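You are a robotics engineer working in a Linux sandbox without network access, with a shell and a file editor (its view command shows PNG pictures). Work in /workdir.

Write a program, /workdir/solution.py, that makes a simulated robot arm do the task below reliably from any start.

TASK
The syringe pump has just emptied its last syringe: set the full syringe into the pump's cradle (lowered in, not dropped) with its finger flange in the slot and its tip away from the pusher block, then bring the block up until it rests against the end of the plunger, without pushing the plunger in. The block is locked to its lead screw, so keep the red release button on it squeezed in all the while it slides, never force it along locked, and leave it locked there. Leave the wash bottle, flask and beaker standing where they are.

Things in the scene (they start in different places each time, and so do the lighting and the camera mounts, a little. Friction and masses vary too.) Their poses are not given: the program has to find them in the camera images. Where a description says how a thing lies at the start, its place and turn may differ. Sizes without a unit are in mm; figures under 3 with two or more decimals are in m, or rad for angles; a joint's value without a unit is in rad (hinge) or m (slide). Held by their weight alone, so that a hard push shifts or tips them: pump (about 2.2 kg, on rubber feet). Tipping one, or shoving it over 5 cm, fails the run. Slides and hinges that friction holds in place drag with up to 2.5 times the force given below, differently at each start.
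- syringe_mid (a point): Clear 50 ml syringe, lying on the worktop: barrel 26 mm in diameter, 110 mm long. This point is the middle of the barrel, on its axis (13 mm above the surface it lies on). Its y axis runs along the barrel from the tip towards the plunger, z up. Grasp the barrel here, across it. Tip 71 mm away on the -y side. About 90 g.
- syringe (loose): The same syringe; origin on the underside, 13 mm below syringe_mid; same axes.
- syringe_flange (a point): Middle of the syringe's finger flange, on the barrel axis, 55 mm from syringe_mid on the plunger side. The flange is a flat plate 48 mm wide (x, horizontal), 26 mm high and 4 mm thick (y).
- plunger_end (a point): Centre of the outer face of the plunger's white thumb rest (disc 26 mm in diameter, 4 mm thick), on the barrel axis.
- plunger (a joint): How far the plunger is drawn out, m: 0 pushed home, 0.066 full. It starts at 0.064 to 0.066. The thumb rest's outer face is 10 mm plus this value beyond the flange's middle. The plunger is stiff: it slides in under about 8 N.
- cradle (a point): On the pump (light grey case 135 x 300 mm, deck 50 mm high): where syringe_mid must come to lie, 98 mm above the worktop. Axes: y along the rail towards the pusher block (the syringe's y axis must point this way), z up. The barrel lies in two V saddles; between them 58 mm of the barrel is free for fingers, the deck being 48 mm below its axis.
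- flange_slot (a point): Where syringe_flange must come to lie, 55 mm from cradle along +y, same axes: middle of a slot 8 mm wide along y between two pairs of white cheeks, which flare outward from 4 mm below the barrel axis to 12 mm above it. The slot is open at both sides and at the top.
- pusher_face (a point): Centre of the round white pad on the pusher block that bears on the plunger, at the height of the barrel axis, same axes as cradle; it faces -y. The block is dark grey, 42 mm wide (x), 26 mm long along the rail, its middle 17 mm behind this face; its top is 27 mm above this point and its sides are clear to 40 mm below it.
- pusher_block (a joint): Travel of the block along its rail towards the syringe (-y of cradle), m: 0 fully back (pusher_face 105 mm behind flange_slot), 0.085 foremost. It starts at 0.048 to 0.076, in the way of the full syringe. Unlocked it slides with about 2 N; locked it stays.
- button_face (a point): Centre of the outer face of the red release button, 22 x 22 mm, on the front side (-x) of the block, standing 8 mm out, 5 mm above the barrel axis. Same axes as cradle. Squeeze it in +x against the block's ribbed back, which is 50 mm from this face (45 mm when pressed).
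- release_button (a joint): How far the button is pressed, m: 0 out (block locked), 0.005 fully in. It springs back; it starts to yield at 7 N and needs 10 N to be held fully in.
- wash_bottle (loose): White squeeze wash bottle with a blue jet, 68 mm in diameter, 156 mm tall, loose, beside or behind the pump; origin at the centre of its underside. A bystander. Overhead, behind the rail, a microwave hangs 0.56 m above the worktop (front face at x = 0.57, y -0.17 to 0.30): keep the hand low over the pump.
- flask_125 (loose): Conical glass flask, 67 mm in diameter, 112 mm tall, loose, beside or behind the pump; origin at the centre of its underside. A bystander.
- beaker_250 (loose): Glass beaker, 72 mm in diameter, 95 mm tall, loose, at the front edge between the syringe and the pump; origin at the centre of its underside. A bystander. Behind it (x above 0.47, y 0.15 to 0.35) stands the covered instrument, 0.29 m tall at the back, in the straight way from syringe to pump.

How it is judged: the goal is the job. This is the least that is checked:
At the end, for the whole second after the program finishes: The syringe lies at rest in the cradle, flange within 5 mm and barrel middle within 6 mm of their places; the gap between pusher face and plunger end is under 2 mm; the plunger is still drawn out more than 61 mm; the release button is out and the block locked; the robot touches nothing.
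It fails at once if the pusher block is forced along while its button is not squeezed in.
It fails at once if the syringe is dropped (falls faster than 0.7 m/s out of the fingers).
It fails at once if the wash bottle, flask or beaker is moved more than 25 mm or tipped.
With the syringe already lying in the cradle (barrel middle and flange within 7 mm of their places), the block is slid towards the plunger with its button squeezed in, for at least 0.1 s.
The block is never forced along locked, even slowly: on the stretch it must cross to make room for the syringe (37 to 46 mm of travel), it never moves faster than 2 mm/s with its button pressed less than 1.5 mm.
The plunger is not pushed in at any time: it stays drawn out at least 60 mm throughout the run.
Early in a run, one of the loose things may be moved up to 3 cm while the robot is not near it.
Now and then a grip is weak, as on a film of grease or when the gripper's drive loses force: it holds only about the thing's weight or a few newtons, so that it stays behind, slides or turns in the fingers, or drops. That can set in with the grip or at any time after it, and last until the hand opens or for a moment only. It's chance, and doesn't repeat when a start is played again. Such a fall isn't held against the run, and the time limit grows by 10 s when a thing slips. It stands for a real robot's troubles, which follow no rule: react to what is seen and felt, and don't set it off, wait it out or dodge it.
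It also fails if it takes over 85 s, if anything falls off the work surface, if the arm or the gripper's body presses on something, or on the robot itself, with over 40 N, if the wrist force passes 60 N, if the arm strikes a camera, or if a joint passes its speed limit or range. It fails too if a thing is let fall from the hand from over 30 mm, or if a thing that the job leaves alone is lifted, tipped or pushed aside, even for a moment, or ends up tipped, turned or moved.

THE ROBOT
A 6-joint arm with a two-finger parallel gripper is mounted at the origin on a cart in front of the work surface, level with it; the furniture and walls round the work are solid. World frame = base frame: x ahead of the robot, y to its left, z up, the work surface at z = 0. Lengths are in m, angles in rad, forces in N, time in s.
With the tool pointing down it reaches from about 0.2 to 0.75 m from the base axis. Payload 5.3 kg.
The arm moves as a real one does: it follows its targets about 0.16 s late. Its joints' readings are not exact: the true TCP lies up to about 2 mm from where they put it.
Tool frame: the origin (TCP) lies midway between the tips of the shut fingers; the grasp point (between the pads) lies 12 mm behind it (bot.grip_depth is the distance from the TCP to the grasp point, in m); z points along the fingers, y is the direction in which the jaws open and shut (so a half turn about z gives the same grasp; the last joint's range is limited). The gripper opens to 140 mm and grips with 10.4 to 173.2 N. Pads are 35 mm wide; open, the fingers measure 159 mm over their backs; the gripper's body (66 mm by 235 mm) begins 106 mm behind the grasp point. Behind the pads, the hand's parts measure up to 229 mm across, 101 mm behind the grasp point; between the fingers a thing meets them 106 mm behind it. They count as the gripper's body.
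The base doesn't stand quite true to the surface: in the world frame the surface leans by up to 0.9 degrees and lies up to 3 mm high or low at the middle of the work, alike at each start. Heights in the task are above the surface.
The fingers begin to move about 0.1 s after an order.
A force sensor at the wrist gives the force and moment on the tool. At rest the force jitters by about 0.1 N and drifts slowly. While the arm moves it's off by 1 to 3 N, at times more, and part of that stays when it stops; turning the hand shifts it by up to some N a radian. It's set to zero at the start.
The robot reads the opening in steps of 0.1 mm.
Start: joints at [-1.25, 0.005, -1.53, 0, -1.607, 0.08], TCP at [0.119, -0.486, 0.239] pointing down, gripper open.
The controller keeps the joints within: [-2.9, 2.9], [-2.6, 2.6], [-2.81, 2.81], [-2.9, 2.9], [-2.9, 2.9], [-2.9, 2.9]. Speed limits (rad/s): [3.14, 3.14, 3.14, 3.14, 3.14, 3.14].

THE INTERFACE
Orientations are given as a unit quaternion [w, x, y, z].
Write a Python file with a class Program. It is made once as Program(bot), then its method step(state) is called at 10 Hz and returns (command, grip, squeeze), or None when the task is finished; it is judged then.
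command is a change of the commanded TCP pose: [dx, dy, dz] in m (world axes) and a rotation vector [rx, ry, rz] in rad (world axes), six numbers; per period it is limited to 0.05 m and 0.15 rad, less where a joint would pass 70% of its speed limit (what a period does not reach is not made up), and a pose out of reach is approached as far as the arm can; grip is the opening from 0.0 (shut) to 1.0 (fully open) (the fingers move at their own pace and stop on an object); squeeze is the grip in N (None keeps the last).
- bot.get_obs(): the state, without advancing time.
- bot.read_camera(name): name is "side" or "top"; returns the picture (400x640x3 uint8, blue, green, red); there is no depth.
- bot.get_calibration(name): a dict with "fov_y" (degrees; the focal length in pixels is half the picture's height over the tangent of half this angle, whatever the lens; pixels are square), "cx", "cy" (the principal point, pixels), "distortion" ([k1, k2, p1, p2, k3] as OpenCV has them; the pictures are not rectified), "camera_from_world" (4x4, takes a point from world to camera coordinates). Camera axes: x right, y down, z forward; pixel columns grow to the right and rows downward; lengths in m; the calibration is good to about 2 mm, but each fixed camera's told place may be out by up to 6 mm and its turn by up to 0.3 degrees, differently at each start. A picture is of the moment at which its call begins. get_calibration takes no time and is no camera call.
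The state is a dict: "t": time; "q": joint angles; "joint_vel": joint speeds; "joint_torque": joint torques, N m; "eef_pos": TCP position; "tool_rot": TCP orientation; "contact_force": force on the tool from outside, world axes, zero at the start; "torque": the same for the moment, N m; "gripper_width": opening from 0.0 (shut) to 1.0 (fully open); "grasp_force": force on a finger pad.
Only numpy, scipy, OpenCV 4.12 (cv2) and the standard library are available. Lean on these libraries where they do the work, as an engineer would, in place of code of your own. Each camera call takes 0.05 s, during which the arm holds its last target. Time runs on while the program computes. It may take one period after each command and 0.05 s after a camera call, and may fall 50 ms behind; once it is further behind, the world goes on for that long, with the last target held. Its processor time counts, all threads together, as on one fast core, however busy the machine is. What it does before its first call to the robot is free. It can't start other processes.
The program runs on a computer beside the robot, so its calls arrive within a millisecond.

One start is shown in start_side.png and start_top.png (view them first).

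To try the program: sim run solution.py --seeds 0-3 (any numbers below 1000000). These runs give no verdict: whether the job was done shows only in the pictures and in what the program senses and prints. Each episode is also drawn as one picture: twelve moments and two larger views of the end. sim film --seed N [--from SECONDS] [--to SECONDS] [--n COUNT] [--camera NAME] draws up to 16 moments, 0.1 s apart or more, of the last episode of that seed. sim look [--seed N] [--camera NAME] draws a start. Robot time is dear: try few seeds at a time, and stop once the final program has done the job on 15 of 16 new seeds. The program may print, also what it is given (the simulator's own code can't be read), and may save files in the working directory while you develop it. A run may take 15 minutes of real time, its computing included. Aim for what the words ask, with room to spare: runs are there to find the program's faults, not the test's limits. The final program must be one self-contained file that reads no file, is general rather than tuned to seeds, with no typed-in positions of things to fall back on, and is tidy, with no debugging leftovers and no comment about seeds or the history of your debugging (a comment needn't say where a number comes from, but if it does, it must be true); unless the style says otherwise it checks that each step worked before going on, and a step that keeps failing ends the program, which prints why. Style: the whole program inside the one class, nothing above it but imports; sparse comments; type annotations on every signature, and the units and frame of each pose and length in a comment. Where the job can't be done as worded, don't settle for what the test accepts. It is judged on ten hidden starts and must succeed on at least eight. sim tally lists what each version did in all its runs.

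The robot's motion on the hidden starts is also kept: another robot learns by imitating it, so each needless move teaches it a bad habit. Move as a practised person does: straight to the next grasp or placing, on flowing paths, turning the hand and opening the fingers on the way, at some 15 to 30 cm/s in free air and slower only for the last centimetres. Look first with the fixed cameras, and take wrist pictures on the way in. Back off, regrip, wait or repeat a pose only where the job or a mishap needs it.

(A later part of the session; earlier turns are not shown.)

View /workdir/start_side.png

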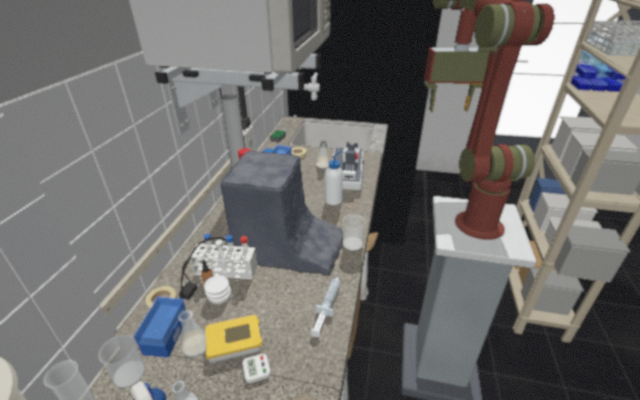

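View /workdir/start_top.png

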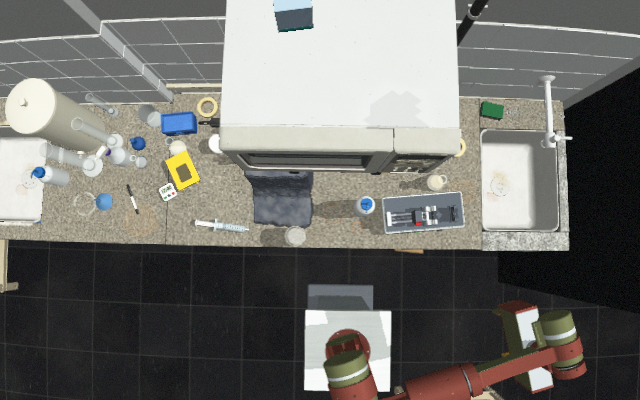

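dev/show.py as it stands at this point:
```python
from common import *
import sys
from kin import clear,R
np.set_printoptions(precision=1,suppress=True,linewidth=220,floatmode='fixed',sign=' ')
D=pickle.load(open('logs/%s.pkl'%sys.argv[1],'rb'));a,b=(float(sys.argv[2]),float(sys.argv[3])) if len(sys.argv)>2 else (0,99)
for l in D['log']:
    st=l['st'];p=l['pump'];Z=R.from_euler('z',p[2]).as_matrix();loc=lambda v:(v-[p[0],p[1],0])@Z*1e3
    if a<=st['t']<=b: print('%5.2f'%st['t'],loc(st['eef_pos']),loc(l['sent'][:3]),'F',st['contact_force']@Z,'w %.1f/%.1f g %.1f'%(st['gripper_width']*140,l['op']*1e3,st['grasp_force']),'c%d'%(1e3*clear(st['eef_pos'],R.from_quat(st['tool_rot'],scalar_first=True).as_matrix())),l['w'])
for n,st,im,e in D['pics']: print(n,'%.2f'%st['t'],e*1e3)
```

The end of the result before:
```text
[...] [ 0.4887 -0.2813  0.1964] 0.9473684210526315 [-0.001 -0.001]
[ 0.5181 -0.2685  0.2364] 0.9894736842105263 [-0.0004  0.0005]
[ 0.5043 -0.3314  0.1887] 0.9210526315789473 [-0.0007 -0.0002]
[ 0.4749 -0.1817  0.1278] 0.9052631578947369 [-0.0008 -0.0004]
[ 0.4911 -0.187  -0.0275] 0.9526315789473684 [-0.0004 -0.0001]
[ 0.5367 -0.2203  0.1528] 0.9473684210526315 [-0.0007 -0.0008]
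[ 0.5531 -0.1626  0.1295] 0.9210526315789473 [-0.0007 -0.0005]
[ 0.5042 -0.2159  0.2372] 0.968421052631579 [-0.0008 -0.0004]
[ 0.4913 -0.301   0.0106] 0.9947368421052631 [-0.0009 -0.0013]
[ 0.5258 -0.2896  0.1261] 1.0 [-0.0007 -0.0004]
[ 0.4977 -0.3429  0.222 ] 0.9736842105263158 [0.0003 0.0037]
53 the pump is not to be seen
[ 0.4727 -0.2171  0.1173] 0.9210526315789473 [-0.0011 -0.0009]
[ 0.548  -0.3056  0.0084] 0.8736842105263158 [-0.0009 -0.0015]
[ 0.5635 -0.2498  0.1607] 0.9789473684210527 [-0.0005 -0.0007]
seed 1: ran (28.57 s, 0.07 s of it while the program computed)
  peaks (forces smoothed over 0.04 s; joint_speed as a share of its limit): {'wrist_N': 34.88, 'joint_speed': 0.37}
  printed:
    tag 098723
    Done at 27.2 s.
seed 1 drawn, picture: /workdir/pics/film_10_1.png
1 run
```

View /workdir/pics/film_10_1.png

```bash
cd /workdir/dev; python3 show.py 098723 0 8
```

```bash
cd /workdir/dev; python3 show.py 098723 8 30 | grep -v ^top
```

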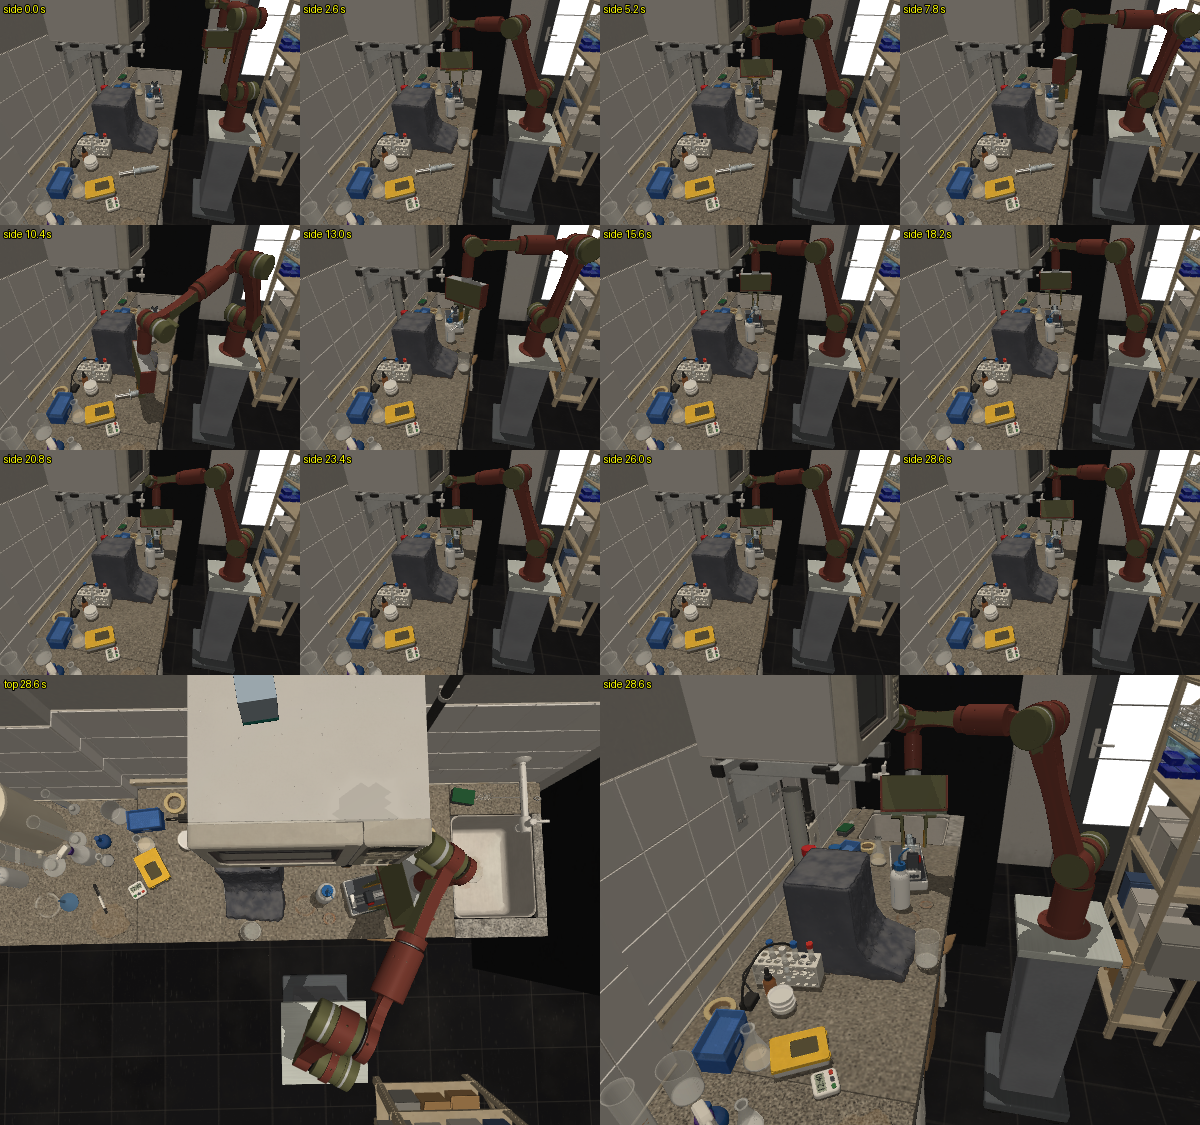

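```text
 0.00 [-494.8 -141.7  238.0] [-488.5 -139.1  237.1] F [ 0.0  0.0  0.0] w 140.0/76.0 g 0.0 c407 _clear_block/_go
 0.15 [-494.7 -141.7  238.0] [-476.0 -133.9  235.3] F [-1.7  0.2 -0.0] w 140.0/76.0 g 0.0 c407 _clear_block/_go
 0.25 [-491.0 -141.7  238.0] [-457.2 -126.0  232.6] F [-0.9  0.2 -0.6] w 121.5/76.0 g 0.0 c403 _clear_block/_go
 0.35 [-481.4 -138.7  238.0] [-432.1 -115.6  228.9] F [-1.3 -0.2  0.2] w 93.0/76.0 g 0.0 c394 _clear_block/_go
 0.45 [-466.1 -132.9  237.7] [-407.1 -105.1  225.2] F [-1.9 -0.1  0.3] w 78.1/76.0 g 0.0 c379 _clear_block/_go
 0.55 [-444.3 -124.4  235.6] [-382.0  -94.7  221.6] F [ 0.3  1.2  0.9] w 76.2/76.0 g 0.0 c359 _clear_block/_go
 0.65 [-419.9 -114.5  232.1] [-356.9  -84.2  217.9] F [ 0.2  0.1 -0.8] w 76.0/76.0 g 0.0 c338 _clear_block/_go
 0.75 [-395.2 -103.2  227.2] [-331.9  -73.7  214.3] F [ 0.6  0.3 -1.6] w 76.0/76.0 g 0.0 c316 _clear_block/_go
 0.85 [-370.8  -90.9  221.4] [-306.8  -63.3  210.6] F [-0.7  0.1 -1.2] w 76.0/76.0 g 0.0 c294 _clear_block/_go
 0.95 [-345.9  -80.1  217.2] [-281.7  -52.8  207.0] F [ 0.2  0.2 -0.3] w 76.0/76.0 g 0.0 c272 _clear_block/_go
 1.05 [-320.8  -69.8  213.5] [-256.6  -42.4  203.3] F [-0.9 -0.0  0.7] w 76.0/76.0 g 0.0 c251 _clear_block/_go
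 1.15 [-295.8  -59.4  209.9] [-231.6  -31.9  199.7] F [-1.1 -0.3 -1.7] w 76.0/76.0 g 0.0 c229 _clear_block/_go
 1.25 [-269.0  -50.4  206.3] [-204.8  -22.9  195.9] F [ 0.1  0.0  0.0] w 76.0/76.0 g 0.0 c207 _clear_block/_grip_block/_go
 1.40 [-237.2  -36.9  201.5] [-179.9  -12.3  191.9] F [ 0.1 -0.0 -0.6] w 76.0/76.0 g 0.0 c181 _clear_block/_grip_block/_go
 1.50 [-216.9  -28.7  198.6] [-155.0   -1.6  187.7] F [-0.7 -0.3 -0.4] w 76.0/76.0 g 0.0 c164 _clear_block/_grip_block/_go
 1.60 [-193.3  -18.9  195.0] [-130.2    9.1  183.3] F [-0.4  1.4 -1.3] w 76.0/76.0 g 0.0 c146 _clear_block/_grip_block/_go
 1.70 [-168.7   -8.6  191.0] [-105.4   19.9  178.9] F [-1.0 -0.5 -0.8] w 76.0/76.0 g 0.0 c128 _clear_block/_grip_block/_go
 1.80 [-143.9    2.0  186.8] [-80.5  30.7 174.6] F [-0.5  0.9  0.6] w 76.0/76.0 g 0.0 c111 _clear_block/_grip_block/_go
 1.90 [-119.0   12.7  182.5] [-55.7  41.4 170.2] F [ 0.5  0.1  0.5] w 76.0/76.0 g 0.0 c95 _clear_block/_grip_block/_go
 2.00 [-93.4  23.5 178.2] [-36.4  49.6 164.0] F [ 0.2  0.1 -0.9] w 76.0/76.0 g 0.0 c82 _clear_block/_grip_block/_go
 2.15 [-62.4  37.5 172.3] [-24.0  54.9 156.0] F [ 0.6  1.3 -0.6] w 76.0/76.0 g 0.0 c71 _clear_block/_grip_block/_go
 2.25 [-46.0  44.5 167.6] [-17.9  57.6 146.2] F [ 2.0  0.2 -0.6] w 76.0/76.0 g 0.0 c66 _clear_block/_grip_block/_go
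 2.35 [-32.7  51.7 160.7] [-18.1  57.6 134.5] F [ 1.9  0.3 -0.1] w 76.0/76.0 g 0.0 c62 _clear_block/_grip_block/_go
 2.45 [-25.6  57.1 151.9] [-18.2  57.6 122.8] F [-0.3  1.1 -1.5] w 76.0/76.0 g 0.0 c60 _clear_block/_grip_block/_go
 2.55 [-19.2  55.9 142.8] [-18.3  57.6 111.2] F [ 1.4 -0.2  0.1] w 76.0/76.0 g 0.0 c59 _clear_block/_grip_block/_go
 2.65 [-17.5  55.8 131.4] [-18.4  57.6 102.4] F [ 0.7 -0.1  0.2] w 76.0/62.0 g 0.0 c60 _clear_block/_grip_block/_wait
 2.75 [-17.5  56.5 119.1] [-18.5  57.5  96.6] F [ 0.3 -0.4 -0.3] w 76.0/62.0 g 0.0 c63 _clear_block/_grip_block/_wait
 2.85 [-17.7  57.2 108.8] [-18.5  57.5  93.7] F [ 0.3 -0.3 -1.1] w 64.7/62.0 g 0.0 c65 _clear_block/_grip_block/_wait
 2.95 [-17.8  57.6 101.3] [-18.5  57.5  93.7] F [-0.7 -0.1 -1.1] w 62.3/62.0 g 0.0 c68 _clear_block/_grip_block/_wait
 3.05 [-17.9  57.8  96.9] [-18.5  57.5  93.7] F [ 0.2 -0.4 -1.3] w 62.0/62.0 g 0.0 c70 _clear_block/_grip_block/_wait
 3.15 [-17.9  57.9  95.2] [-18.5  57.5  93.7] F [ 0.4  0.2 -0.8] w 62.0/54.0 g 0.0 c70 _clear_block/_grip_block
 3.25 [-17.8  57.8  94.8] [-18.5  57.5  93.7] F [ 0.5  0.0 -0.8] w 62.0/52.5 g 0.0 c71 _clear_block/_grip_block
 3.35 [-17.8  57.8  94.6] [-18.5  57.5  93.7] F [ 0.0 -0.1 -0.6] w 55.3/51.0 g 0.0 c71 _clear_block/_grip_block
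 3.45 [-17.8  57.8  94.5] [-18.5  57.5  93.7] F [ 0.1  0.2 -0.5] w 52.9/49.5 g 0.0 c71 _clear_block/_grip_block
 3.55 [-18.4  57.6  94.3] [-18.6  57.6  93.7] F [-2.8  2.2  1.9] w 51.2/48.0 g 1.7 c71 _clear_block/_grip_block
 3.65 [-18.6  57.5  94.2] [-18.7  57.6  93.7] F [-4.0  2.8  6.3] w 49.8/46.5 g 5.0 c71 _clear_block/_grip_block
 3.75 [-18.2  57.6  94.2] [-18.6  57.6  93.7] F [ 3.9 -1.3  6.5] w 48.4/45.0 g 9.6 c70 _clear_block/_grip_block
 3.85 [-17.6  57.6  94.1] [-18.4  57.5  93.7] F [ 8.1 -0.8 10.4] w 47.0/43.5 g 12.7 c70 _clear_block/_grip_block
 3.95 [-17.0  57.6  94.1] [-17.9  57.5  93.7] F [12.1 -1.4 15.0] w 45.6/40.0 g 15.6 c70 _clear_block/_grip_block
 4.05 [-16.7  57.6  94.1] [-17.4  57.5  93.7] F [12.9 -2.8 17.5] w 44.8/30.0 g 21.9 c70 _clear_block/_grip_block
 4.15 [-16.7  57.6  94.0] [-17.0  57.5  93.7] F [12.2 -3.2 17.6] w 44.8/0.0 g 21.9 c69 _clear_block/_grip_block
 4.25 [-16.6  57.8  94.0] [-16.6  57.5  93.7] F [10.7 -3.3 17.7] w 44.8/0.0 g 21.9 c69 _clear_block/_grip_block
 4.35 [-16.6  57.9  94.0] [-16.3  57.4  93.7] F [ 9.2 -3.0 18.0] w 44.8/0.0 g 21.9 c69 _clear_block/_grip_block
 4.45 [-16.5  57.9  94.0] [-16.2  63.2  93.7] F [ 5.2 -2.0 18.8] w 44.8/0.0 g 21.9 c69 _clear_block/_slide
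 4.55 [-16.4  58.0  94.0] [-16.2  69.0  93.7] F [ 0.2 -3.5 21.2] w 44.8/0.0 g 21.9 c69 _clear_block/_slide
 4.65 [-16.4  60.0  93.8] [-16.2  74.8  93.7] F [-1.8 -4.8 34.1] w 44.8/0.0 g 21.9 c67 _clear_block/_slide
 4.75 [-16.5  64.6  93.8] [-16.1  80.6  93.7] F [ 3.2 -3.7 33.5] w 44.8/0.0 g 21.9 c63 _clear_block/_slide
 4.85 [-16.5  69.5  93.8] [-16.0  86.3  93.7] F [ 4.5 -3.9 34.5] w 44.8/0.0 g 21.9 c58 _clear_block/_slide
 4.95 [-16.5  75.1  93.8] [-15.9  92.1  93.7] F [ 2.7 -4.1 33.3] w 44.8/0.0 g 21.9 c52 _clear_block/_slide
 5.05 [-16.5  80.9  93.8] [-15.9  97.9  93.7] F [ 2.1 -3.5 33.8] w 44.8/0.0 g 21.9 c47 _clear_block/_slide
 5.15 [-16.4  86.7  93.8] [-15.9  97.9  93.7] F [ 2.5 -3.8 34.3] w 44.8/0.0 g 21.9 c42 _clear_block/_wait
 5.25 [-16.4  92.0  93.8] [-15.9  97.9  93.7] F [ 2.1 -2.3 32.5] w 44.8/0.0 g 21.9 c37 _clear_block/_wait
 5.35 [-16.4  94.5  93.8] [-15.9  97.9  93.7] F [ 2.0 -3.3 33.6] w 44.8/0.0 g 21.9 c35 _clear_block/_wait
 5.45 [-16.4  95.2  93.8] [-15.9  97.9  93.7] F [ 2.0 -3.5 33.9] w 44.8/68.0 g 21.9 c35 _clear_block/_open/_wait
 5.55 [-16.4  95.3  93.8] [-15.9  97.9  93.7] F [ 2.2 -3.5 34.0] w 44.8/68.0 g 21.9 c34 _clear_block/_open/_wait
 5.65 [-17.6  96.5  91.6] [-16.1  97.7  99.0] F [ 0.1 -0.1 -1.5] w 61.5/68.0 g 0.0 c36 _clear_block/_go
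 5.80 [-17.7  96.7  91.0] [-16.4  97.3 109.6] F [ 0.1 -0.3 -0.4] w 67.8/68.0 g 0.0 c36 _clear_block/_go
 5.90 [-17.4  96.9  91.7] [-16.9  96.8 125.5] F [ 0.8 -0.6 -2.9] w 68.0/68.0 g 0.0 c35 _clear_block/_go
 6.00 [-17.9  98.4 100.1] [-17.5  96.1 146.8] F [-1.0 -0.4 -2.0] w 68.0/68.0 g 0.0 c31 _clear_block/_go
 6.10 [-17.3  98.2 115.9] [-23.9  99.6 166.2] F [-0.1  0.4 -2.0] w 68.0/52.0 g 0.0 c24 _load_syringe/_go
 6.20 [-17.2  98.1 135.6] [-35.9 107.2 183.7] F [ 0.6  0.2 -0.2] w 68.0/52.0 g 0.0 c18 _load_syringe/_go
 6.30 [-21.0 100.7 155.1] [-53.7 118.9 199.3] F [ 1.9 -0.9 -1.2] w 55.4/52.0 g 0.0 c15 _load_syringe/_go
 6.40 [-28.8 104.8 175.6] [-69.7 137.1 209.7] F [ 2.4 -0.4  1.0] w 52.4/52.0 g 0.0 c12 _load_syringe/_go
 6.50 [-42.0 113.8 193.5] [-78.5 157.5 216.6] F [ 0.5 -2.2 -0.2] w 52.1/52.0 g 0.0 c5 _load_syringe/_go
 6.60 [-57.4 127.5 206.7] [-79.8 180.1 220.0] F [-1.2 -1.4 -0.6] w 52.0/52.0 g 0.0 c0 _load_syringe/_go
 6.70 [-69.7 147.3 216.5] [-73.8 205.0 220.0] F [-2.9 -3.3  0.7] w 52.0/52.0 g 0.0 c-7 _load_syringe/_go
 6.80 [-75.0 171.2 222.8] [-67.9 229.8 220.0] F [-1.5  0.4 -1.2] w 52.0/52.0 g 0.0 c-10 _load_syringe/_go
 6.90 [-73.1 195.0 224.8] [-61.9 254.7 220.0] F [ 0.0 -0.5 -1.0] w 52.0/52.0 g 0.0 c2 _load_syringe/_go
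 7.00 [-68.6 219.5 225.3] [-55.9 279.5 220.0] F [-0.2 -0.3 -0.5] w 52.0/52.0 g 0.0 c14 _load_syringe/_go
 7.10 [-63.2 244.5 225.3] [-49.9 304.3 220.0] F [-0.0  0.9  0.2] w 52.0/52.0 g 0.0 c27 _load_syringe/_go
 7.20 [-57.5 269.4 225.2] [-43.9 329.2 220.0] F [-0.3  1.2 -0.9] w 52.0/52.0 g 0.0 c41 _load_syringe/_go
 7.42 [-49.7 305.7 225.4] [-37.9 354.0 220.0] F [ 0.0 -1.9 -0.5] w 52.0/52.0 g 0.0 c63 _load_syringe/_go
 7.52 [-45.6 322.6 224.9] [-32.0 378.9 220.0] F [ 0.1 -0.8  0.3] w 52.0/52.0 g 0.0 c73 _load_syringe/_go
 7.62 [-40.3 344.8 224.8] [-26.0 403.7 220.0] F [-0.1 -0.0 -0.8] w 52.0/52.0 g 0.0 c75 _load_syringe/_go
 7.72 [-34.8 368.8 224.7] [-20.0 428.6 220.0] F [ 0.9  0.5  0.6] w 52.0/52.0 g 0.0 c78 _load_syringe/_go
 7.82 [-29.3 393.4 224.5] [-14.0 453.4 220.0] F [-0.0  1.7  1.0] w 52.0/52.0 g 0.0 c81 _load_syringe/_go
 7.92 [-25.6 417.8 224.3] [ -8.0 478.3 220.0] F [-0.8  0.8  0.8] w 52.0/52.0 g 0.0 c86 _load_syringe/_go
top 0.00 [ 0.0  0.0  0.0  0.0  0.0  0.0]
top 1.25 [-1.6 -1.1  1.1 -1.8  2.7  0.0]
top 2.00 [-0.6 -0.5  3.0 -1.6  1.6 -1.2]
top 5.65 [-0.4 -0.6  3.2 -2.1  1.2 -2.4]
top 7.20 [-0.4 -0.6  3.2 -2.1  1.2 -2.4]
top 8.92 [-0.4 -0.6  3.2 -1.8  1.4 -2.0]
top 10.67 [-0.6 -2.7 -0.5 -2.5  3.4 -7.1]
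top 12.12 [-0.8 -3.7 -0.8 -1.8  3.4 -8.0]
top 13.57 [-0.7 -3.5 -0.8 -2.4  3.5 -8.1]
top 14.82 [-0.7 -3.4 -0.8 -2.5  3.5 -8.0]
top 26.27 [-0.6 -3.4 -1.3 -2.7  3.2 -8.0]
top 27.22 [-0.6 -3.4 -1.3 -2.7  3.2 -8.0]
```

```text
 8.02 [-21.1 442.1 224.0] [ -0.6 502.2 217.1] F [ 0.3  2.6  1.1] w 52.0/52.0 g 0.0 c91 _load_syringe/_go
 8.12 [-15.1 466.3 224.0] [   8.2  525.0  211.4] F [ 0.9  2.3  0.7] w 52.0/52.0 g 0.0 c95 _load_syringe/_go
 8.22 [ -8.2 490.1 222.4] [  18.5  546.9  202.7] F [ 0.8  2.8 -0.8] w 52.0/52.0 g 0.0 c98 _load_syringe/_go
 8.32 [   0.1  513.2  218.3] [  30.2  567.8  191.2] F [-0.4  2.1  0.9] w 52.0/52.0 g 0.0 c98 _load_syringe/_go
 8.42 [   9.7  535.5  211.4] [  41.9  588.7  179.7] F [ 0.5  2.1  1.9] w 52.0/52.0 g 0.0 c96 _load_syringe/_go
 8.52 [  20.5  557.0  201.8] [  53.6  609.6  168.2] F [-0.1  2.5  0.2] w 52.0/52.0 g 0.0 c91 _load_syringe/_go
 8.62 [  31.9  578.0  191.0] [  65.3  630.5  156.6] F [ 1.0  2.7 -0.9] w 52.0/52.0 g 0.0 c89 _load_syringe/_go
 8.72 [  43.6  598.9  179.9] [  76.9  651.4  145.1] F [ 0.3  1.9 -0.6] w 52.0/52.0 g 0.0 c94 _load_syringe/_go
 8.82 [  55.4  619.7  168.7] [  88.6  672.3  133.6] F [ 0.7  1.0 -0.1] w 52.0/52.0 g 0.0 c104 _load_syringe/_go
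 8.92 [  67.2  640.5  157.4] [  97.5  687.6  120.4] F [-0.6  2.7 -0.5] w 52.0/52.0 g 0.0 c116 _load_syringe/_go
 9.07 [  81.4  666.5  142.4] [ 103.6  697.4  105.7] F [ 0.4  1.6  0.2] w 52.0/52.0 g 0.0 c132 _load_syringe/_go
 9.17 [  89.5  679.9  132.4] [ 106.8  701.7   89.3] F [ 0.9  2.5  0.6] w 52.0/52.0 g 0.0 c139 _load_syringe/_go
 9.27 [  96.3  691.1  119.1] [ 107.3  700.4   71.3] F [ 1.0  3.2 -0.0] w 52.0/52.0 g 0.0 c143 _load_syringe/_go
 9.37 [ 102.3  698.1  103.3] [ 107.7  699.2   53.3] F [-0.4  1.5 -1.6] w 52.0/52.0 g 0.0 c148 _load_syringe/_go
 9.47 [ 108.3  701.6   87.6] [ 108.1  698.2   38.1] F [ 1.4  3.1  0.2] w 52.0/52.0 g 0.0 c150 _load_syringe/_go
 9.57 [ 109.1  702.0   69.5] [ 108.3  697.6   25.8] F [ 0.9  2.5  0.2] w 52.0/52.0 g 0.0 c154 _load_syringe/_go
 9.67 [ 109.0  702.0   52.7] [ 108.4  697.3   16.3] F [ 0.9  2.0 -0.2] w 52.0/52.0 g 0.0 c158 _load_syringe/_go
 9.77 [ 108.6  700.9   37.1] [ 108.4  697.3   11.3] F [ 0.5  1.8  0.2] w 52.0/52.0 g 0.0 c163 _load_syringe/_wait
 9.87 [ 107.9  700.0   24.6] [ 108.4  697.3    8.0] F [ 0.9  1.7 -0.7] w 52.0/52.0 g 0.0 c168 _load_syringe/_wait
 9.97 [ 107.4  699.5   16.3] [ 108.4  697.3    6.3] F [ 0.3  1.9 -1.4] w 52.0/52.0 g 0.0 c171 _load_syringe/_wait
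10.07 [ 107.6  698.8   11.3] [ 108.4  697.3    6.3] F [ 1.0  1.8 -0.4] w 52.0/52.0 g 0.0 c173 _load_syringe/_wait
10.17 [ 107.9  698.0    8.5] [ 108.4  697.3    6.3] F [ 0.8  1.9  0.2] w 52.0/52.0 g 0.0 c174 _load_syringe/_wait
10.27 [ 108.2  697.5    7.4] [ 108.4  697.3    6.3] F [ 0.8  1.6 -0.0] w 52.0/0.0 g 0.0 c174 _load_syringe/_wait
10.37 [ 108.4  697.2    7.1] [ 108.4  697.3    6.3] F [ 0.7  1.7  0.1] w 52.0/0.0 g 0.0 c174 _load_syringe/_wait
10.47 [ 108.4  697.1    7.0] [ 108.4  697.3    6.3] F [ 0.8  1.8  0.1] w 33.5/0.0 g 0.0 c174 _load_syringe/_wait
10.57 [ 108.5  697.1    7.0] [ 108.4  697.3    6.3] F [ 0.8  2.0  0.6] w 25.6/0.0 g 22.0 c174 _load_syringe/_wait
10.67 [ 108.5  697.1    7.0] [ 108.4  697.3   11.7] F [ 0.8  2.1  0.7] w 25.6/0.0 g 22.0 c174 _load_syringe/_go
10.82 [ 108.5  697.1    7.0] [ 108.4  697.3   22.6] F [ 0.9  2.0  0.6] w 25.6/0.0 g 22.0 c174 _load_syringe/_go
10.92 [ 108.4  697.0    7.0] [ 108.4  697.3   38.8] F [ 3.1  3.6  0.2] w 25.6/0.0 g 22.0 c174 _load_syringe/_go
11.02 [ 105.1  694.7   10.1] [ 108.4  697.3   60.5] F [-0.4  1.3 -4.1] w 25.6/0.0 g 22.0 c172 _load_syringe/_go
11.12 [ 105.4  694.7   24.7] [ 108.4  697.3   82.1] F [ 0.8  1.6 -2.6] w 25.6/0.0 g 22.0 c166 _load_syringe/_go
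11.22 [ 107.1  695.7   45.7] [ 108.4  697.3  103.8] F [ 0.9  2.6 -1.0] w 25.6/0.0 g 22.0 c158 _load_syringe/_go
11.32 [ 104.8  700.8   67.3] [ 102.0  696.1  122.7] F [ 1.1  4.1 -0.8] w 25.6/0.0 g 22.0 c152 _load_syringe/_go
11.42 [ 104.9  700.4   88.7] [  95.1  684.1  138.7] F [ 1.9  2.9 -1.9] w 25.6/0.0 g 22.0 c148 _load_syringe/_go
11.52 [ 103.0  696.0  108.5] [  84.9  666.1  152.0] F [ 1.3  2.5 -1.0] w 25.6/0.0 g 22.0 c144 _load_syringe/_go
11.62 [  99.6  686.8  128.3] [  71.3  642.1  162.5] F [ 0.1  3.2 -0.5] w 25.6/0.0 g 22.0 c137 _load_syringe/_go
11.72 [  94.1  671.9  146.5] [  57.7  618.2  172.9] F [ 1.8  1.9  0.6] w 25.6/0.0 g 22.0 c129 _load_syringe/_go
11.82 [  82.8  651.1  159.3] [  44.1  594.2  183.4] F [ 1.5  3.3 -0.4] w 25.6/0.0 g 22.0 c116 _load_syringe/_go
11.92 [  69.8  627.9  170.6] [  30.4  570.2  193.8] F [ 1.0  2.7 -0.4] w 25.6/0.0 g 22.0 c101 _load_syringe/_go
12.02 [  56.3  604.0  181.4] [  16.8  546.2  204.3] F [ 2.4  0.7 -1.6] w 25.6/0.0 g 22.0 c85 _load_syringe/_go
12.12 [  42.8  579.8  192.1] [   5.0  521.5  212.2] F [ 1.3  2.8 -2.0] w 25.6/0.0 g 22.0 c76 _load_syringe/_go
12.27 [  25.7  549.3  205.4] [ -5.0 496.0 217.4] F [ 1.1  4.1 -1.5] w 25.6/0.0 g 22.0 c79 _load_syringe/_go
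12.37 [  15.5  529.0  211.9] [-13.2 469.8 220.0] F [-0.1  2.7 -1.4] w 25.6/0.0 g 22.0 c83 _load_syringe/_go
12.47 [   5.6  505.0  217.8] [-19.6 442.8 220.0] F [-0.3  3.2  0.1] w 25.6/0.0 g 22.0 c86 _load_syringe/_go
12.57 [ -3.3 479.3 221.6] [-26.0 415.8 220.0] F [ 0.2  2.9  0.2] w 25.6/0.0 g 22.0 c88 _load_syringe/_go
12.67 [-10.7 452.7 223.1] [-32.4 388.9 220.0] F [ 0.6  2.1  0.7] w 25.6/0.0 g 22.0 c88 _load_syringe/_go
12.77 [-17.6 425.6 223.4] [-38.7 361.9 220.0] F [-0.8  1.6 -0.1] w 25.6/0.0 g 22.0 c87 _load_syringe/_go
12.87 [-24.3 398.4 223.5] [-45.1 334.9 220.0] F [ 0.8  2.0 -1.6] w 25.6/0.0 g 22.0 c87 _load_syringe/_go
12.97 [-30.9 371.2 223.5] [-51.5 307.9 220.0] F [ 0.2  2.8 -0.1] w 25.6/0.0 g 22.0 c86 _load_syringe/_go
13.07 [-37.4 344.1 223.5] [-57.9 280.9 220.0] F [-0.1  2.6 -0.9] w 25.6/0.0 g 22.0 c86 _load_syringe/_go
13.17 [-44.1 316.9 223.5] [-64.3 254.0 220.0] F [ 0.3  3.4  0.1] w 25.6/0.0 g 22.0 c86 _load_syringe/_go
13.27 [-50.7 289.8 223.4] [-70.7 227.0 220.0] F [ 1.5  3.1 -1.2] w 25.6/0.0 g 22.0 c86 _load_syringe/_go
13.37 [-58.6 262.8 223.2] [-77.0 200.0 220.0] F [ 0.4  3.1 -0.5] w 25.6/0.0 g 22.0 c88 _load_syringe/_go
13.47 [-67.1 236.3 222.8] [-83.4 173.0 220.0] F [-1.4  1.5 -1.0] w 25.6/0.0 g 22.0 c89 _load_syringe/_go
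13.57 [-74.0 209.5 222.9] [-89.8 146.1 220.0] F [-0.6  2.0 -0.2] w 25.6/0.0 g 22.0 c80 _load_syringe/_go
13.72 [-82.8 175.3 223.1] [-96.2 119.1 220.0] F [-1.0  2.8 -1.8] w 25.6/0.0 g 22.0 c68 _load_syringe/_go
13.82 [-88.0 153.7 223.2] [-102.6   92.1  220.0] F [ 0.5  1.7 -2.3] w 25.6/0.0 g 22.0 c61 _load_syringe/_go
13.92 [-94.0 128.5 223.4] [-109.0   65.1  220.0] F [-0.7  2.6 -0.7] w 25.6/0.0 g 22.0 c52 _load_syringe/_go
14.02 [-100.2  102.3  223.5] [-115.3   38.1  220.0] F [-0.7  1.7 -1.8] w 25.6/0.0 g 22.0 c44 _load_syringe/_go
14.12 [-106.4   75.9  223.6] [-116.2   15.5  217.5] F [-0.2  2.4 -1.4] w 25.6/0.0 g 22.0 c37 _load_syringe/_go
14.22 [-112.0   50.0  223.5] [-111.5   -2.8  212.6] F [-1.9  1.3  0.1] w 25.6/0.0 g 22.0 c29 _load_syringe/_go
14.32 [-114.4   26.5  222.0] [-101.4  -16.7  205.3] F [-1.8  2.1 -0.3] w 25.6/0.0 g 22.0 c21 _load_syringe/_go
14.42 [-112.6    6.9  218.4] [-85.7 -26.3 195.5] F [-2.1  1.3 -1.2] w 25.6/0.0 g 22.0 c15 _load_syringe/_go
14.52 [-106.9   -7.4  212.5] [-70.0 -35.9 185.7] F [-2.3  2.1 -0.6] w 25.6/0.0 g 22.0 c20 _load_syringe/_go
14.62 [-95.8 -18.9 204.4] [-54.3 -45.5 175.8] F [-0.4  3.5 -1.0] w 25.6/0.0 g 22.0 c21 _load_syringe/_go
14.72 [-82.4 -30.8 195.2] [-38.6 -55.0 166.0] F [-1.7  1.6 -0.8] w 25.6/0.0 g 22.0 c22 _load_syringe/_go
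14.82 [-67.2 -41.4 185.6] [-26.1 -62.0 156.7] F [-1.0  2.0 -1.1] w 25.6/0.0 g 22.0 c20 _load_syringe/_go
14.97 [-48.5 -53.9 173.0] [-18.3 -66.8 147.8] F [-1.2  1.9 -0.6] w 25.6/0.0 g 22.0 c20 _load_syringe/_go
15.07 [-38.2 -60.5 165.5] [-14.5 -69.3 139.3] F [-0.2  1.8 -0.2] w 25.6/0.0 g 22.0 c24 _load_syringe/_go
15.17 [-28.9 -66.2 156.7] [-14.7 -69.3 131.3] F [-0.4  1.4 -1.0] w 25.6/0.0 g 22.0 c27 _load_syringe/_go
15.27 [-21.8 -69.5 146.8] [-14.9 -69.4 125.3] F [-0.1  2.6 -1.2] w 25.6/0.0 g 22.0 c28 _load_syringe/_wait
15.37 [-17.1 -71.7 139.3] [-15.0 -69.4 121.3] F [-0.3  1.7 -1.4] w 25.6/0.0 g 22.0 c28 _load_syringe/_wait
15.47 [-14.5 -72.7 133.4] [-15.0 -69.4 119.3] F [-0.8  1.7 -1.2] w 25.6/0.0 g 22.0 c28 _load_syringe/_wait
15.57 [-14.6 -72.0 127.2] [-15.0 -69.4 116.3] F [-1.0  2.5 -1.9] w 25.6/0.0 g 22.0 c28 _load_syringe/_lower
15.67 [-15.0 -71.3 122.7] [-15.0 -69.4 113.3] F [-1.0  2.6 -1.4] w 25.6/0.0 g 22.0 c28 _load_syringe/_lower
15.77 [-14.9 -70.6 119.1] [-15.0 -69.4 110.3] F [-0.6  2.9 -1.9] w 25.6/0.0 g 22.0 c28 _load_syringe/_lower
15.87 [-14.9 -70.1 115.7] [-15.0 -69.4 107.3] F [-1.3  2.0 -1.0] w 25.6/0.0 g 22.0 c29 _load_syringe/_lower
15.97 [-14.9 -69.9 112.5] [-15.0 -69.4 104.3] F [-1.1  2.0 -0.7] w 25.6/0.0 g 22.0 c29 _load_syringe/_lower
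16.07 [-15.0 -69.8 109.3] [-15.0 -69.4 101.7] F [-1.2  2.0 -1.4] w 25.6/0.0 g 22.0 c29 _load_syringe/_lower
16.17 [-15.0 -69.7 106.3] [-15.0 -69.4  99.6] F [-0.9  2.8 -0.9] w 25.6/0.0 g 22.0 c30 _load_syringe/_lower
16.27 [-15.0 -69.6 103.5] [-15.0 -69.4  98.0] F [-0.8  3.0 -1.3] w 25.6/0.0 g 22.0 c30 _load_syringe/_lower
16.37 [-15.0 -69.6 101.2] [-15.0 -69.4  96.6] F [-1.0  2.1 -1.2] w 25.6/0.0 g 22.0 c31 _load_syringe/_lower
16.47 [-15.0 -69.6  99.3] [-15.0 -69.4  95.6] F [-0.9  2.3 -1.5] w 25.6/0.0 g 22.0 c32 _load_syringe/_lower
16.57 [-15.0 -69.6  97.8] [-15.0 -69.4  94.7] F [-1.1  2.4 -1.3] w 25.6/0.0 g 22.0 c32 _load_syringe/_lower
16.67 [-15.0 -69.6  96.6] [-15.0 -69.4  93.9] F [-1.1  2.3 -0.9] w 25.6/0.0 g 22.0 c32 _load_syringe/_lower
16.77 [-15.0 -69.6  95.7] [-15.0 -69.4  93.1] F [-0.9  2.2 -1.0] w 25.6/0.0 g 22.0 c32 _load_syringe/_lower
16.87 [-14.9 -69.6  94.8] [-15.0 -69.4  92.3] F [-0.7  2.4 -1.2] w 25.6/0.0 g 22.0 c33 _load_syringe/_lower
16.97 [-14.9 -69.6  94.0] [-15.0 -69.4  91.5] F [-1.1  2.1 -0.8] w 25.6/0.0 g 22.0 c33 _load_syringe/_lower
17.07 [-14.9 -69.6  93.2] [-15.0 -69.4  90.7] F [-0.5  2.4 -0.3] w 25.6/0.0 g 22.0 c33 _load_syringe/_lower
17.17 [-14.6 -69.7  92.7] [-15.0 -69.4  92.5] F [ 0.8  2.7  1.6] w 25.6/0.0 g 22.0 c33 _load_syringe/_lower
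17.27 [-14.3 -69.8  92.4] [-15.0 -69.4  92.5] F [ 1.4  2.8  2.2] w 25.6/62.0 g 22.0 c33 _load_syringe/_open/_wait
17.37 [-14.3 -69.8  92.4] [-15.0 -69.4  92.5] F [ 1.5  2.7  2.3] w 25.6/62.0 g 22.0 c33 _load_syringe/_open/_wait
17.47 [-14.4 -69.8  92.3] [-15.0 -69.4  92.5] F [-0.7  2.6 -0.2] w 44.1/62.0 g 0.0 c33 _load_syringe/_open/_wait
17.57 [-14.4 -69.8  92.3] [-15.0 -69.4  97.4] F [-0.9  2.4  0.5] w 59.7/62.0 g 0.0 c33 _load_syringe/_go
17.67 [-14.4 -69.8  92.3] [-15.0 -69.4 107.2] F [-0.9  2.5  0.2] w 61.7/62.0 g 0.0 c33 _load_syringe/_go
17.77 [-15.6 -68.8  92.8] [-15.0 -69.4 121.9] F [-1.7  3.0 -1.8] w 62.0/62.0 g 0.0 c33 _load_syringe/_go
17.87 [-16.6 -67.8  98.5] [-15.1 -66.5 135.6] F [-0.3  2.3 -0.7] w 62.0/72.0 g 0.0 c32 _bring_block_up/_grip_block/_go
17.97 [-16.5 -67.8 109.4] [-15.2 -60.6 143.3] F [-0.1  2.3 -1.3] w 62.0/72.0 g 0.0 c30 _bring_block_up/_grip_block/_go
18.07 [-16.4 -67.4 124.2] [-15.4 -51.9 145.1] F [-0.2  2.1  1.3] w 70.4/72.0 g 0.0 c28 _bring_block_up/_grip_block/_go
18.17 [-15.7 -63.1 136.0] [-15.6 -40.2 141.0] F [-1.1  1.9  1.6] w 71.8/72.0 g 0.0 c28 _bring_block_up/_grip_block/_go
18.27 [-15.5 -55.7 141.8] [-15.9 -28.5 136.9] F [-0.4  1.9  1.7] w 72.0/72.0 g 0.0 c28 _bring_block_up/_grip_block/_go
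18.37 [-14.5 -46.4 142.8] [-16.1 -16.8 132.8] F [-0.8  1.9 -0.3] w 72.0/72.0 g 0.0 c28 _bring_block_up/_grip_block/_go
18.47 [-13.5 -36.4 141.6] [-16.4  -5.1 128.6] F [-0.3  1.8  1.5] w 72.0/72.0 g 0.0 c27 _bring_block_up/_grip_block/_go
18.57 [-14.5 -24.3 137.1] [-16.6   6.6 124.5] F [-1.7  1.7  0.5] w 72.0/72.0 g 0.0 c27 _bring_block_up/_grip_block/_go
18.67 [-15.5 -12.1 132.2] [-16.9  18.3 120.4] F [-0.4  1.7  0.1] w 72.0/72.0 g 0.0 c27 _bring_block_up/_grip_block/_go
18.77 [-16.3  -0.1 127.8] [-17.1  30.1 116.3] F [-1.2  2.7  0.4] w 72.0/72.0 g 0.0 c27 _bring_block_up/_grip_block/_go
18.87 [-16.5  12.0 123.8] [-17.4  41.8 112.2] F [-1.0  2.1  1.2] w 72.0/72.0 g 0.0 c26 _bring_block_up/_grip_block/_go
18.97 [-16.7  23.9 120.0] [-17.6  53.5 108.0] F [-0.9  2.4 -0.1] w 72.0/72.0 g 0.0 c26 _bring_block_up/_grip_block/_go
19.07 [-16.8  35.7 116.4] [-17.9  65.2 103.9] F [-1.5  1.6 -0.1] w 72.0/72.0 g 0.0 c27 _bring_block_up/_grip_block/_go
19.17 [-17.0  47.3 113.0] [-18.1  76.9  99.8] F [-1.6  1.0  0.6] w 72.0/72.0 g 0.0 c27 _bring_block_up/_grip_block/_go
19.27 [-17.1  58.9 109.5] [-18.3  85.6  96.7] F [-0.2  1.4  0.1] w 72.0/62.0 g 0.0 c27 _bring_block_up/_grip_block/_wait
19.37 [-17.4  70.5 104.7] [-18.4  91.5  94.6] F [-0.7  1.6  0.0] w 72.0/62.0 g 0.0 c30 _bring_block_up/_grip_block/_wait
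19.47 [-17.9  80.4 100.3] [-18.5  94.4  93.6] F [-1.1  2.0 -0.1] w 63.6/62.0 g 0.0 c32 _bring_block_up/_grip_block/_wait
19.57 [-18.2  87.5  97.1] [-18.5  94.4  93.6] F [-0.8  2.2 -0.3] w 62.2/62.0 g 0.0 c34 _bring_block_up/_grip_block/_wait
19.67 [-18.4  91.8  95.2] [-18.5  94.4  93.6] F [-1.6  2.3  0.1] w 62.0/62.0 g 0.0 c35 _bring_block_up/_grip_block/_wait
19.77 [-18.5  93.4  94.4] [-18.5  94.4  93.6] F [-0.9  1.6 -0.1] w 62.0/54.0 g 0.0 c36 _bring_block_up/_grip_block
19.87 [-18.5  93.8  94.2] [-18.5  94.4  93.6] F [-0.9  1.5  0.0] w 62.0/52.5 g 0.0 c36 _bring_block_up/_grip_block
19.97 [-18.5  94.0  94.1] [-18.5  94.4  93.6] F [-0.8  1.6  0.3] w 55.3/51.0 g 0.0 c36 _bring_block_up/_grip_block
20.07 [-18.5  94.0  94.1] [-18.5  94.4  93.6] F [-1.1  1.5  0.3] w 52.9/49.5 g 0.0 c36 _bring_block_up/_grip_block
20.17 [-18.5  94.1  94.1] [-18.5  94.4  93.6] F [-1.0  1.6  0.1] w 51.2/48.0 g 0.0 c36 _bring_block_up/_grip_block
20.27 [-18.6  94.1  94.1] [-18.4  94.4  93.6] F [ 1.3 -0.3  0.3] w 49.8/46.5 g 8.4 c36 _bring_block_up/_grip_block
20.37 [-18.2  94.4  94.2] [-18.2  94.4  93.6] F [ 6.5 -1.7 -2.7] w 48.5/45.0 g 11.7 c36 _bring_block_up/_grip_block
20.47 [-18.1  94.6  94.2] [-17.9  94.4  93.6] F [ 6.7  0.4 -3.0] w 47.0/43.5 g 12.7 c36 _bring_block_up/_grip_block
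20.57 [-17.8  94.9  94.3] [-17.6  94.3  93.6] F [ 6.7 -0.6 -3.5] w 45.6/40.0 g 13.5 c36 _bring_block_up/_grip_block
20.67 [-17.7  95.1  94.1] [-17.3  94.3  93.6] F [ 8.4 -1.8  3.5] w 44.8/30.0 g 22.0 c36 _bring_block_up/_grip_block
20.77 [-17.7  95.3  94.1] [-17.0  94.3  93.6] F [ 7.8 -1.8  7.1] w 44.8/0.0 g 22.0 c36 _bring_block_up/_grip_block
20.87 [-17.6  95.4  94.0] [-16.7  94.3  93.6] F [ 6.7 -1.9 10.6] w 44.8/0.0 g 22.0 c36 _bring_block_up/_grip_block
20.97 [-17.6  95.5  94.0] [-16.5  94.3  93.6] F [ 5.8 -1.7 13.9] w 44.8/0.0 g 22.0 c36 _bring_block_up/_grip_block
21.07 [-17.6  95.6  94.0] [-16.3  92.6  93.6] F [ 4.8 -1.7 16.9] w 44.8/0.0 g 21.9 c36 _bring_block_up/_slide
21.17 [-17.6  95.6  94.0] [-16.1  91.0  93.6] F [ 3.9 -0.6 16.5] w 44.8/0.0 g 21.9 c36 _bring_block_up/_slide
21.27 [-17.6  95.6  94.0] [-16.0  89.3  93.6] F [  2.6   1.5  17.1] w 44.8/0.0 g 21.9 c36 _bring_block_up/_slide
21.37 [-17.5  95.5  94.0] [-16.0  87.7  93.6] F [  0.9   4.0  17.9] w 44.8/0.0 g 21.9 c37 _bring_block_up/_slide
21.47 [-17.5  95.4  94.0] [-16.0  87.4  93.6] F [-2.1  4.9 18.7] w 44.8/0.0 g 21.9 c37 _bring_block_up/_slide
21.57 [-17.5  95.3  94.0] [-16.1  87.1  93.6] F [-4.4  4.8 19.4] w 44.8/0.0 g 21.9 c38 _bring_block_up/_slide
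21.67 [-17.5  95.2  94.0] [-16.3  86.9  93.6] F [-5.4  5.1 19.2] w 44.8/0.0 g 21.9 c38 _bring_block_up/_slide
21.77 [-17.5  94.8  94.0] [-16.4  86.6  93.6] F [-4.8  4.9 19.3] w 44.8/0.0 g 21.9 c39 _bring_block_up/_slide
21.87 [-17.5  94.5  94.0] [-16.5  86.3  93.6] F [-4.6  5.0 19.2] w 44.8/0.0 g 21.9 c39 _bring_block_up/_slide
21.97 [-17.5  94.2  94.0] [-16.6  86.0  93.6] F [-4.4  5.1 18.7] w 44.8/0.0 g 21.9 c39 _bring_block_up/_slide
22.07 [-17.5  93.9  94.0] [-16.7  85.7  93.6] F [-3.6  5.0 18.5] w 44.8/0.0 g 21.9 c39 _bring_block_up/_slide
22.17 [-17.5  93.7  94.0] [-16.8  85.5  93.6] F [-3.5  5.1 18.4] w 44.8/0.0 g 21.9 c40 _bring_block_up/_slide
22.27 [-17.5  93.4  94.0] [-16.8  85.2  93.6] F [-3.1  4.9 18.3] w 44.8/0.0 g 21.9 c40 _bring_block_up/_slide
22.37 [-17.5  93.2  94.0] [-16.9  84.9  93.6] F [-3.2  5.1 18.3] w 44.8/0.0 g 21.9 c40 _bring_block_up/_slide
22.47 [-17.5  92.9  94.0] [-16.9  84.6  93.6] F [-3.1  5.0 18.3] w 44.8/0.0 g 21.9 c40 _bring_block_up/_slide
22.57 [-17.5  92.7  94.0] [-17.0  84.3  93.6] F [-2.9  5.2 18.2] w 44.8/0.0 g 21.9 c41 _bring_block_up/_slide
22.67 [-17.5  92.4  94.0] [-17.0  84.1  93.6] F [-2.9  5.1 18.1] w 44.8/0.0 g 21.9 c41 _bring_block_up/_slide
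22.77 [-17.5  92.2  94.0] [-17.1  83.8  93.6] F [-2.6  5.2 18.1] w 44.8/0.0 g 21.9 c41 _bring_block_up/_slide
22.87 [-17.5  91.9  94.0] [-17.1  83.5  93.6] F [-2.4  5.1 18.0] w 44.8/0.0 g 21.9 c41 _bring_block_up/_slide
22.97 [-17.5  91.7  94.0] [-17.1  83.2  93.6] F [-2.4  5.4 18.0] w 44.8/0.0 g 21.9 c42 _bring_block_up/_slide
23.07 [-17.5  91.4  94.0] [-17.2  82.9  93.6] F [-2.5  5.6 17.9] w 44.8/0.0 g 21.9 c42 _bring_block_up/_slide
23.17 [-17.5  91.2  94.0] [-17.2  82.6  93.6] F [-2.5  5.3 17.8] w 44.8/0.0 g 21.9 c42 _bring_block_up/_slide
23.27 [-17.5  90.9  94.0] [-17.2  82.3  93.6] F [-2.3  5.3 17.7] w 44.8/0.0 g 21.9 c42 _bring_block_up/_slide
23.37 [-17.5  90.6  94.0] [-17.3  82.0  93.6] F [-2.5  5.1 17.7] w 44.8/0.0 g 21.9 c43 _bring_block_up/_slide
23.47 [-17.5  90.4  94.0] [-17.3  81.8  93.6] F [-2.3  5.2 17.6] w 44.8/0.0 g 21.9 c43 _bring_block_up/_slide
23.57 [-17.5  90.1  94.0] [-17.3  81.5  93.6] F [-2.5  5.4 17.4] w 44.8/0.0 g 21.9 c43 _bring_block_up/_slide
23.67 [-17.5  89.9  94.0] [-17.4  81.2  93.6] F [-2.4  5.2 17.4] w 44.8/0.0 g 21.9 c43 _bring_block_up/_slide
23.77 [-17.5  89.6  94.0] [-17.4  80.9  93.6] F [-2.2  5.2 17.2] w 44.8/0.0 g 21.9 c44 _bring_block_up/_slide
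23.87 [-17.5  89.4  94.0] [-17.4  80.6  93.6] F [-2.3  5.1 17.2] w 44.8/0.0 g 21.9 c44 _bring_block_up/_slide
23.97 [-17.5  89.1  94.0] [-17.4  80.3  93.6] F [-2.0  5.3 17.2] w 44.8/0.0 g 22.0 c44 _bring_block_up/_slide
24.07 [-17.5  88.9  94.0] [-17.5  80.0  93.6] F [-2.4  5.1 16.8] w 44.8/0.0 g 22.0 c45 _bring_block_up/_slide
24.17 [-17.5  88.6  94.0] [-17.5  79.7  93.6] F [-2.5  5.3 17.1] w 44.8/0.0 g 22.0 c45 _bring_block_up/_slide
24.27 [-17.5  88.3  94.0] [-17.5  79.4  93.6] F [-2.5  5.1 17.0] w 44.8/0.0 g 22.0 c45 _bring_block_up/_slide
24.37 [-17.5  88.1  94.0] [-17.6  79.2  93.6] F [-2.4  5.2 16.9] w 44.8/0.0 g 22.0 c45 _bring_block_up/_slide
24.47 [-17.5  87.8  94.0] [-17.6  78.9  93.6] F [-2.5  5.2 16.8] w 44.8/0.0 g 22.0 c46 _bring_block_up/_slide
24.57 [-17.5  87.6  94.0] [-17.6  78.6  93.6] F [-2.4  5.2 16.7] w 44.8/0.0 g 22.0 c46 _bring_block_up/_slide
24.67 [-17.5  87.3  94.0] [-17.7  78.3  93.6] F [-2.2  5.3 16.6] w 44.8/0.0 g 22.0 c46 _bring_block_up/_slide
24.77 [-17.5  87.1  94.0] [-17.7  78.0  93.6] F [-2.1  5.2 16.6] w 44.8/0.0 g 22.0 c46 _bring_block_up/_slide
24.87 [-17.5  86.8  94.0] [-17.7  77.7  93.6] F [-2.3  5.1 16.7] w 44.8/0.0 g 22.0 c47 _bring_block_up/_slide
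24.97 [-17.5  86.5  94.0] [-17.7  77.4  93.6] F [-2.2  5.1 16.4] w 44.8/0.0 g 22.0 c47 _bring_block_up/_slide
25.07 [-17.5  86.3  94.0] [-17.8  77.1  93.6] F [-2.2  5.0 16.5] w 44.8/0.0 g 22.0 c47 _bring_block_up/_slide
25.17 [-17.5  86.0  94.0] [-17.8  76.8  93.6] F [-2.1  5.1 16.6] w 44.8/0.0 g 22.0 c48 _bring_block_up/_slide
25.27 [-17.5  85.8  94.0] [-17.8  76.6  93.6] F [-2.1  5.2 16.6] w 44.8/0.0 g 22.0 c48 _bring_block_up/_slide
25.37 [-17.5  85.5  94.0] [-17.8  76.3  93.6] F [-2.2  5.3 16.3] w 44.8/0.0 g 22.0 c48 _bring_block_up/_slide
25.47 [-17.5  85.3  94.0] [-17.8  76.0  93.6] F [-2.4  5.2 16.4] w 44.8/0.0 g 22.0 c48 _bring_block_up/_slide
25.57 [-17.4  85.0  94.0] [-17.9  75.7  93.6] F [-2.3  5.3 16.2] w 44.8/0.0 g 22.0 c49 _bring_block_up/_slide
25.67 [-17.5  84.8  94.0] [-17.9  75.4  93.6] F [-1.9  5.6 16.2] w 44.8/0.0 g 22.0 c49 _bring_block_up/_slide
25.77 [-17.4  84.6  94.0] [-17.9  75.1  93.6] F [-2.0  5.7 16.2] w 44.8/0.0 g 22.0 c49 _bring_block_up/_slide
25.87 [-17.4  84.3  94.0] [-17.9  75.1  93.6] F [-2.1  5.8 16.1] w 44.8/0.0 g 22.0 c49 _bring_block_up/_wait
25.97 [-17.4  84.1  94.0] [-17.9  75.1  93.6] F [-2.0  5.7 16.2] w 44.8/0.0 g 22.0 c50 _bring_block_up/_wait
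26.07 [-17.4  84.0  94.0] [-17.9  75.1  93.6] F [-2.1  5.4 16.1] w 44.8/68.0 g 22.0 c50 _bring_block_up/_open/_wait
26.17 [-17.4  83.9  94.0] [-17.9  75.1  93.6] F [-2.2  5.5 16.0] w 44.8/68.0 g 22.0 c50 _bring_block_up/_open/_wait
26.27 [-18.0  83.9  93.4] [-17.9  75.7  97.4] F [-2.2  3.0  0.1] w 61.5/68.0 g 0.0 c51 _bring_block_up/_go
26.42 [-18.6  82.3  93.1] [-18.0  76.9 104.9] F [-1.4  1.9  0.0] w 67.8/68.0 g 0.0 c52 _bring_block_up/_go
26.52 [-18.0  79.3  94.5] [-18.1  78.8 116.1] F [-0.7  1.5 -0.1] w 68.0/68.0 g 0.0 c52 _bring_block_up/_go
26.62 [-17.7  78.2  97.9] [-18.3  81.2 131.1] F [-0.5  1.6 -1.8] w 68.0/68.0 g 0.0 c51 _bring_block_up/_go
26.72 [-18.7  78.8 107.3] [-18.4  83.1 142.4] F [-1.6  1.8 -0.8] w 68.0/68.0 g 0.0 c47 _bring_block_up/_wait
26.82 [-19.4  78.9 121.4] [-18.5  84.3 149.9] F [-1.6  1.5  0.6] w 68.0/68.0 g 0.0 c42 _bring_block_up/_wait
26.92 [-20.1  79.0 134.9] [-18.5  84.9 153.6] F [-1.6  1.4  1.5] w 68.0/68.0 g 0.0 c38 _bring_block_up/_wait
27.02 [-20.3  80.0 144.9] [-18.5  84.9 153.6] F [-0.6  1.9  1.9] w 68.0/68.0 g 0.0 c35 _bring_block_up/_wait
27.12 [-20.3  81.2 150.7] [-18.5  84.9 153.6] F [-1.2  1.6  1.6] w 68.0/68.0 g 0.0 c33 _bring_block_up/_wait
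27.22 [-20.1  82.2 152.9] [-18.5  84.9 153.6] F [-0.8  1.5  0.7] w 68.0/68.0 g 0.0 c32
```

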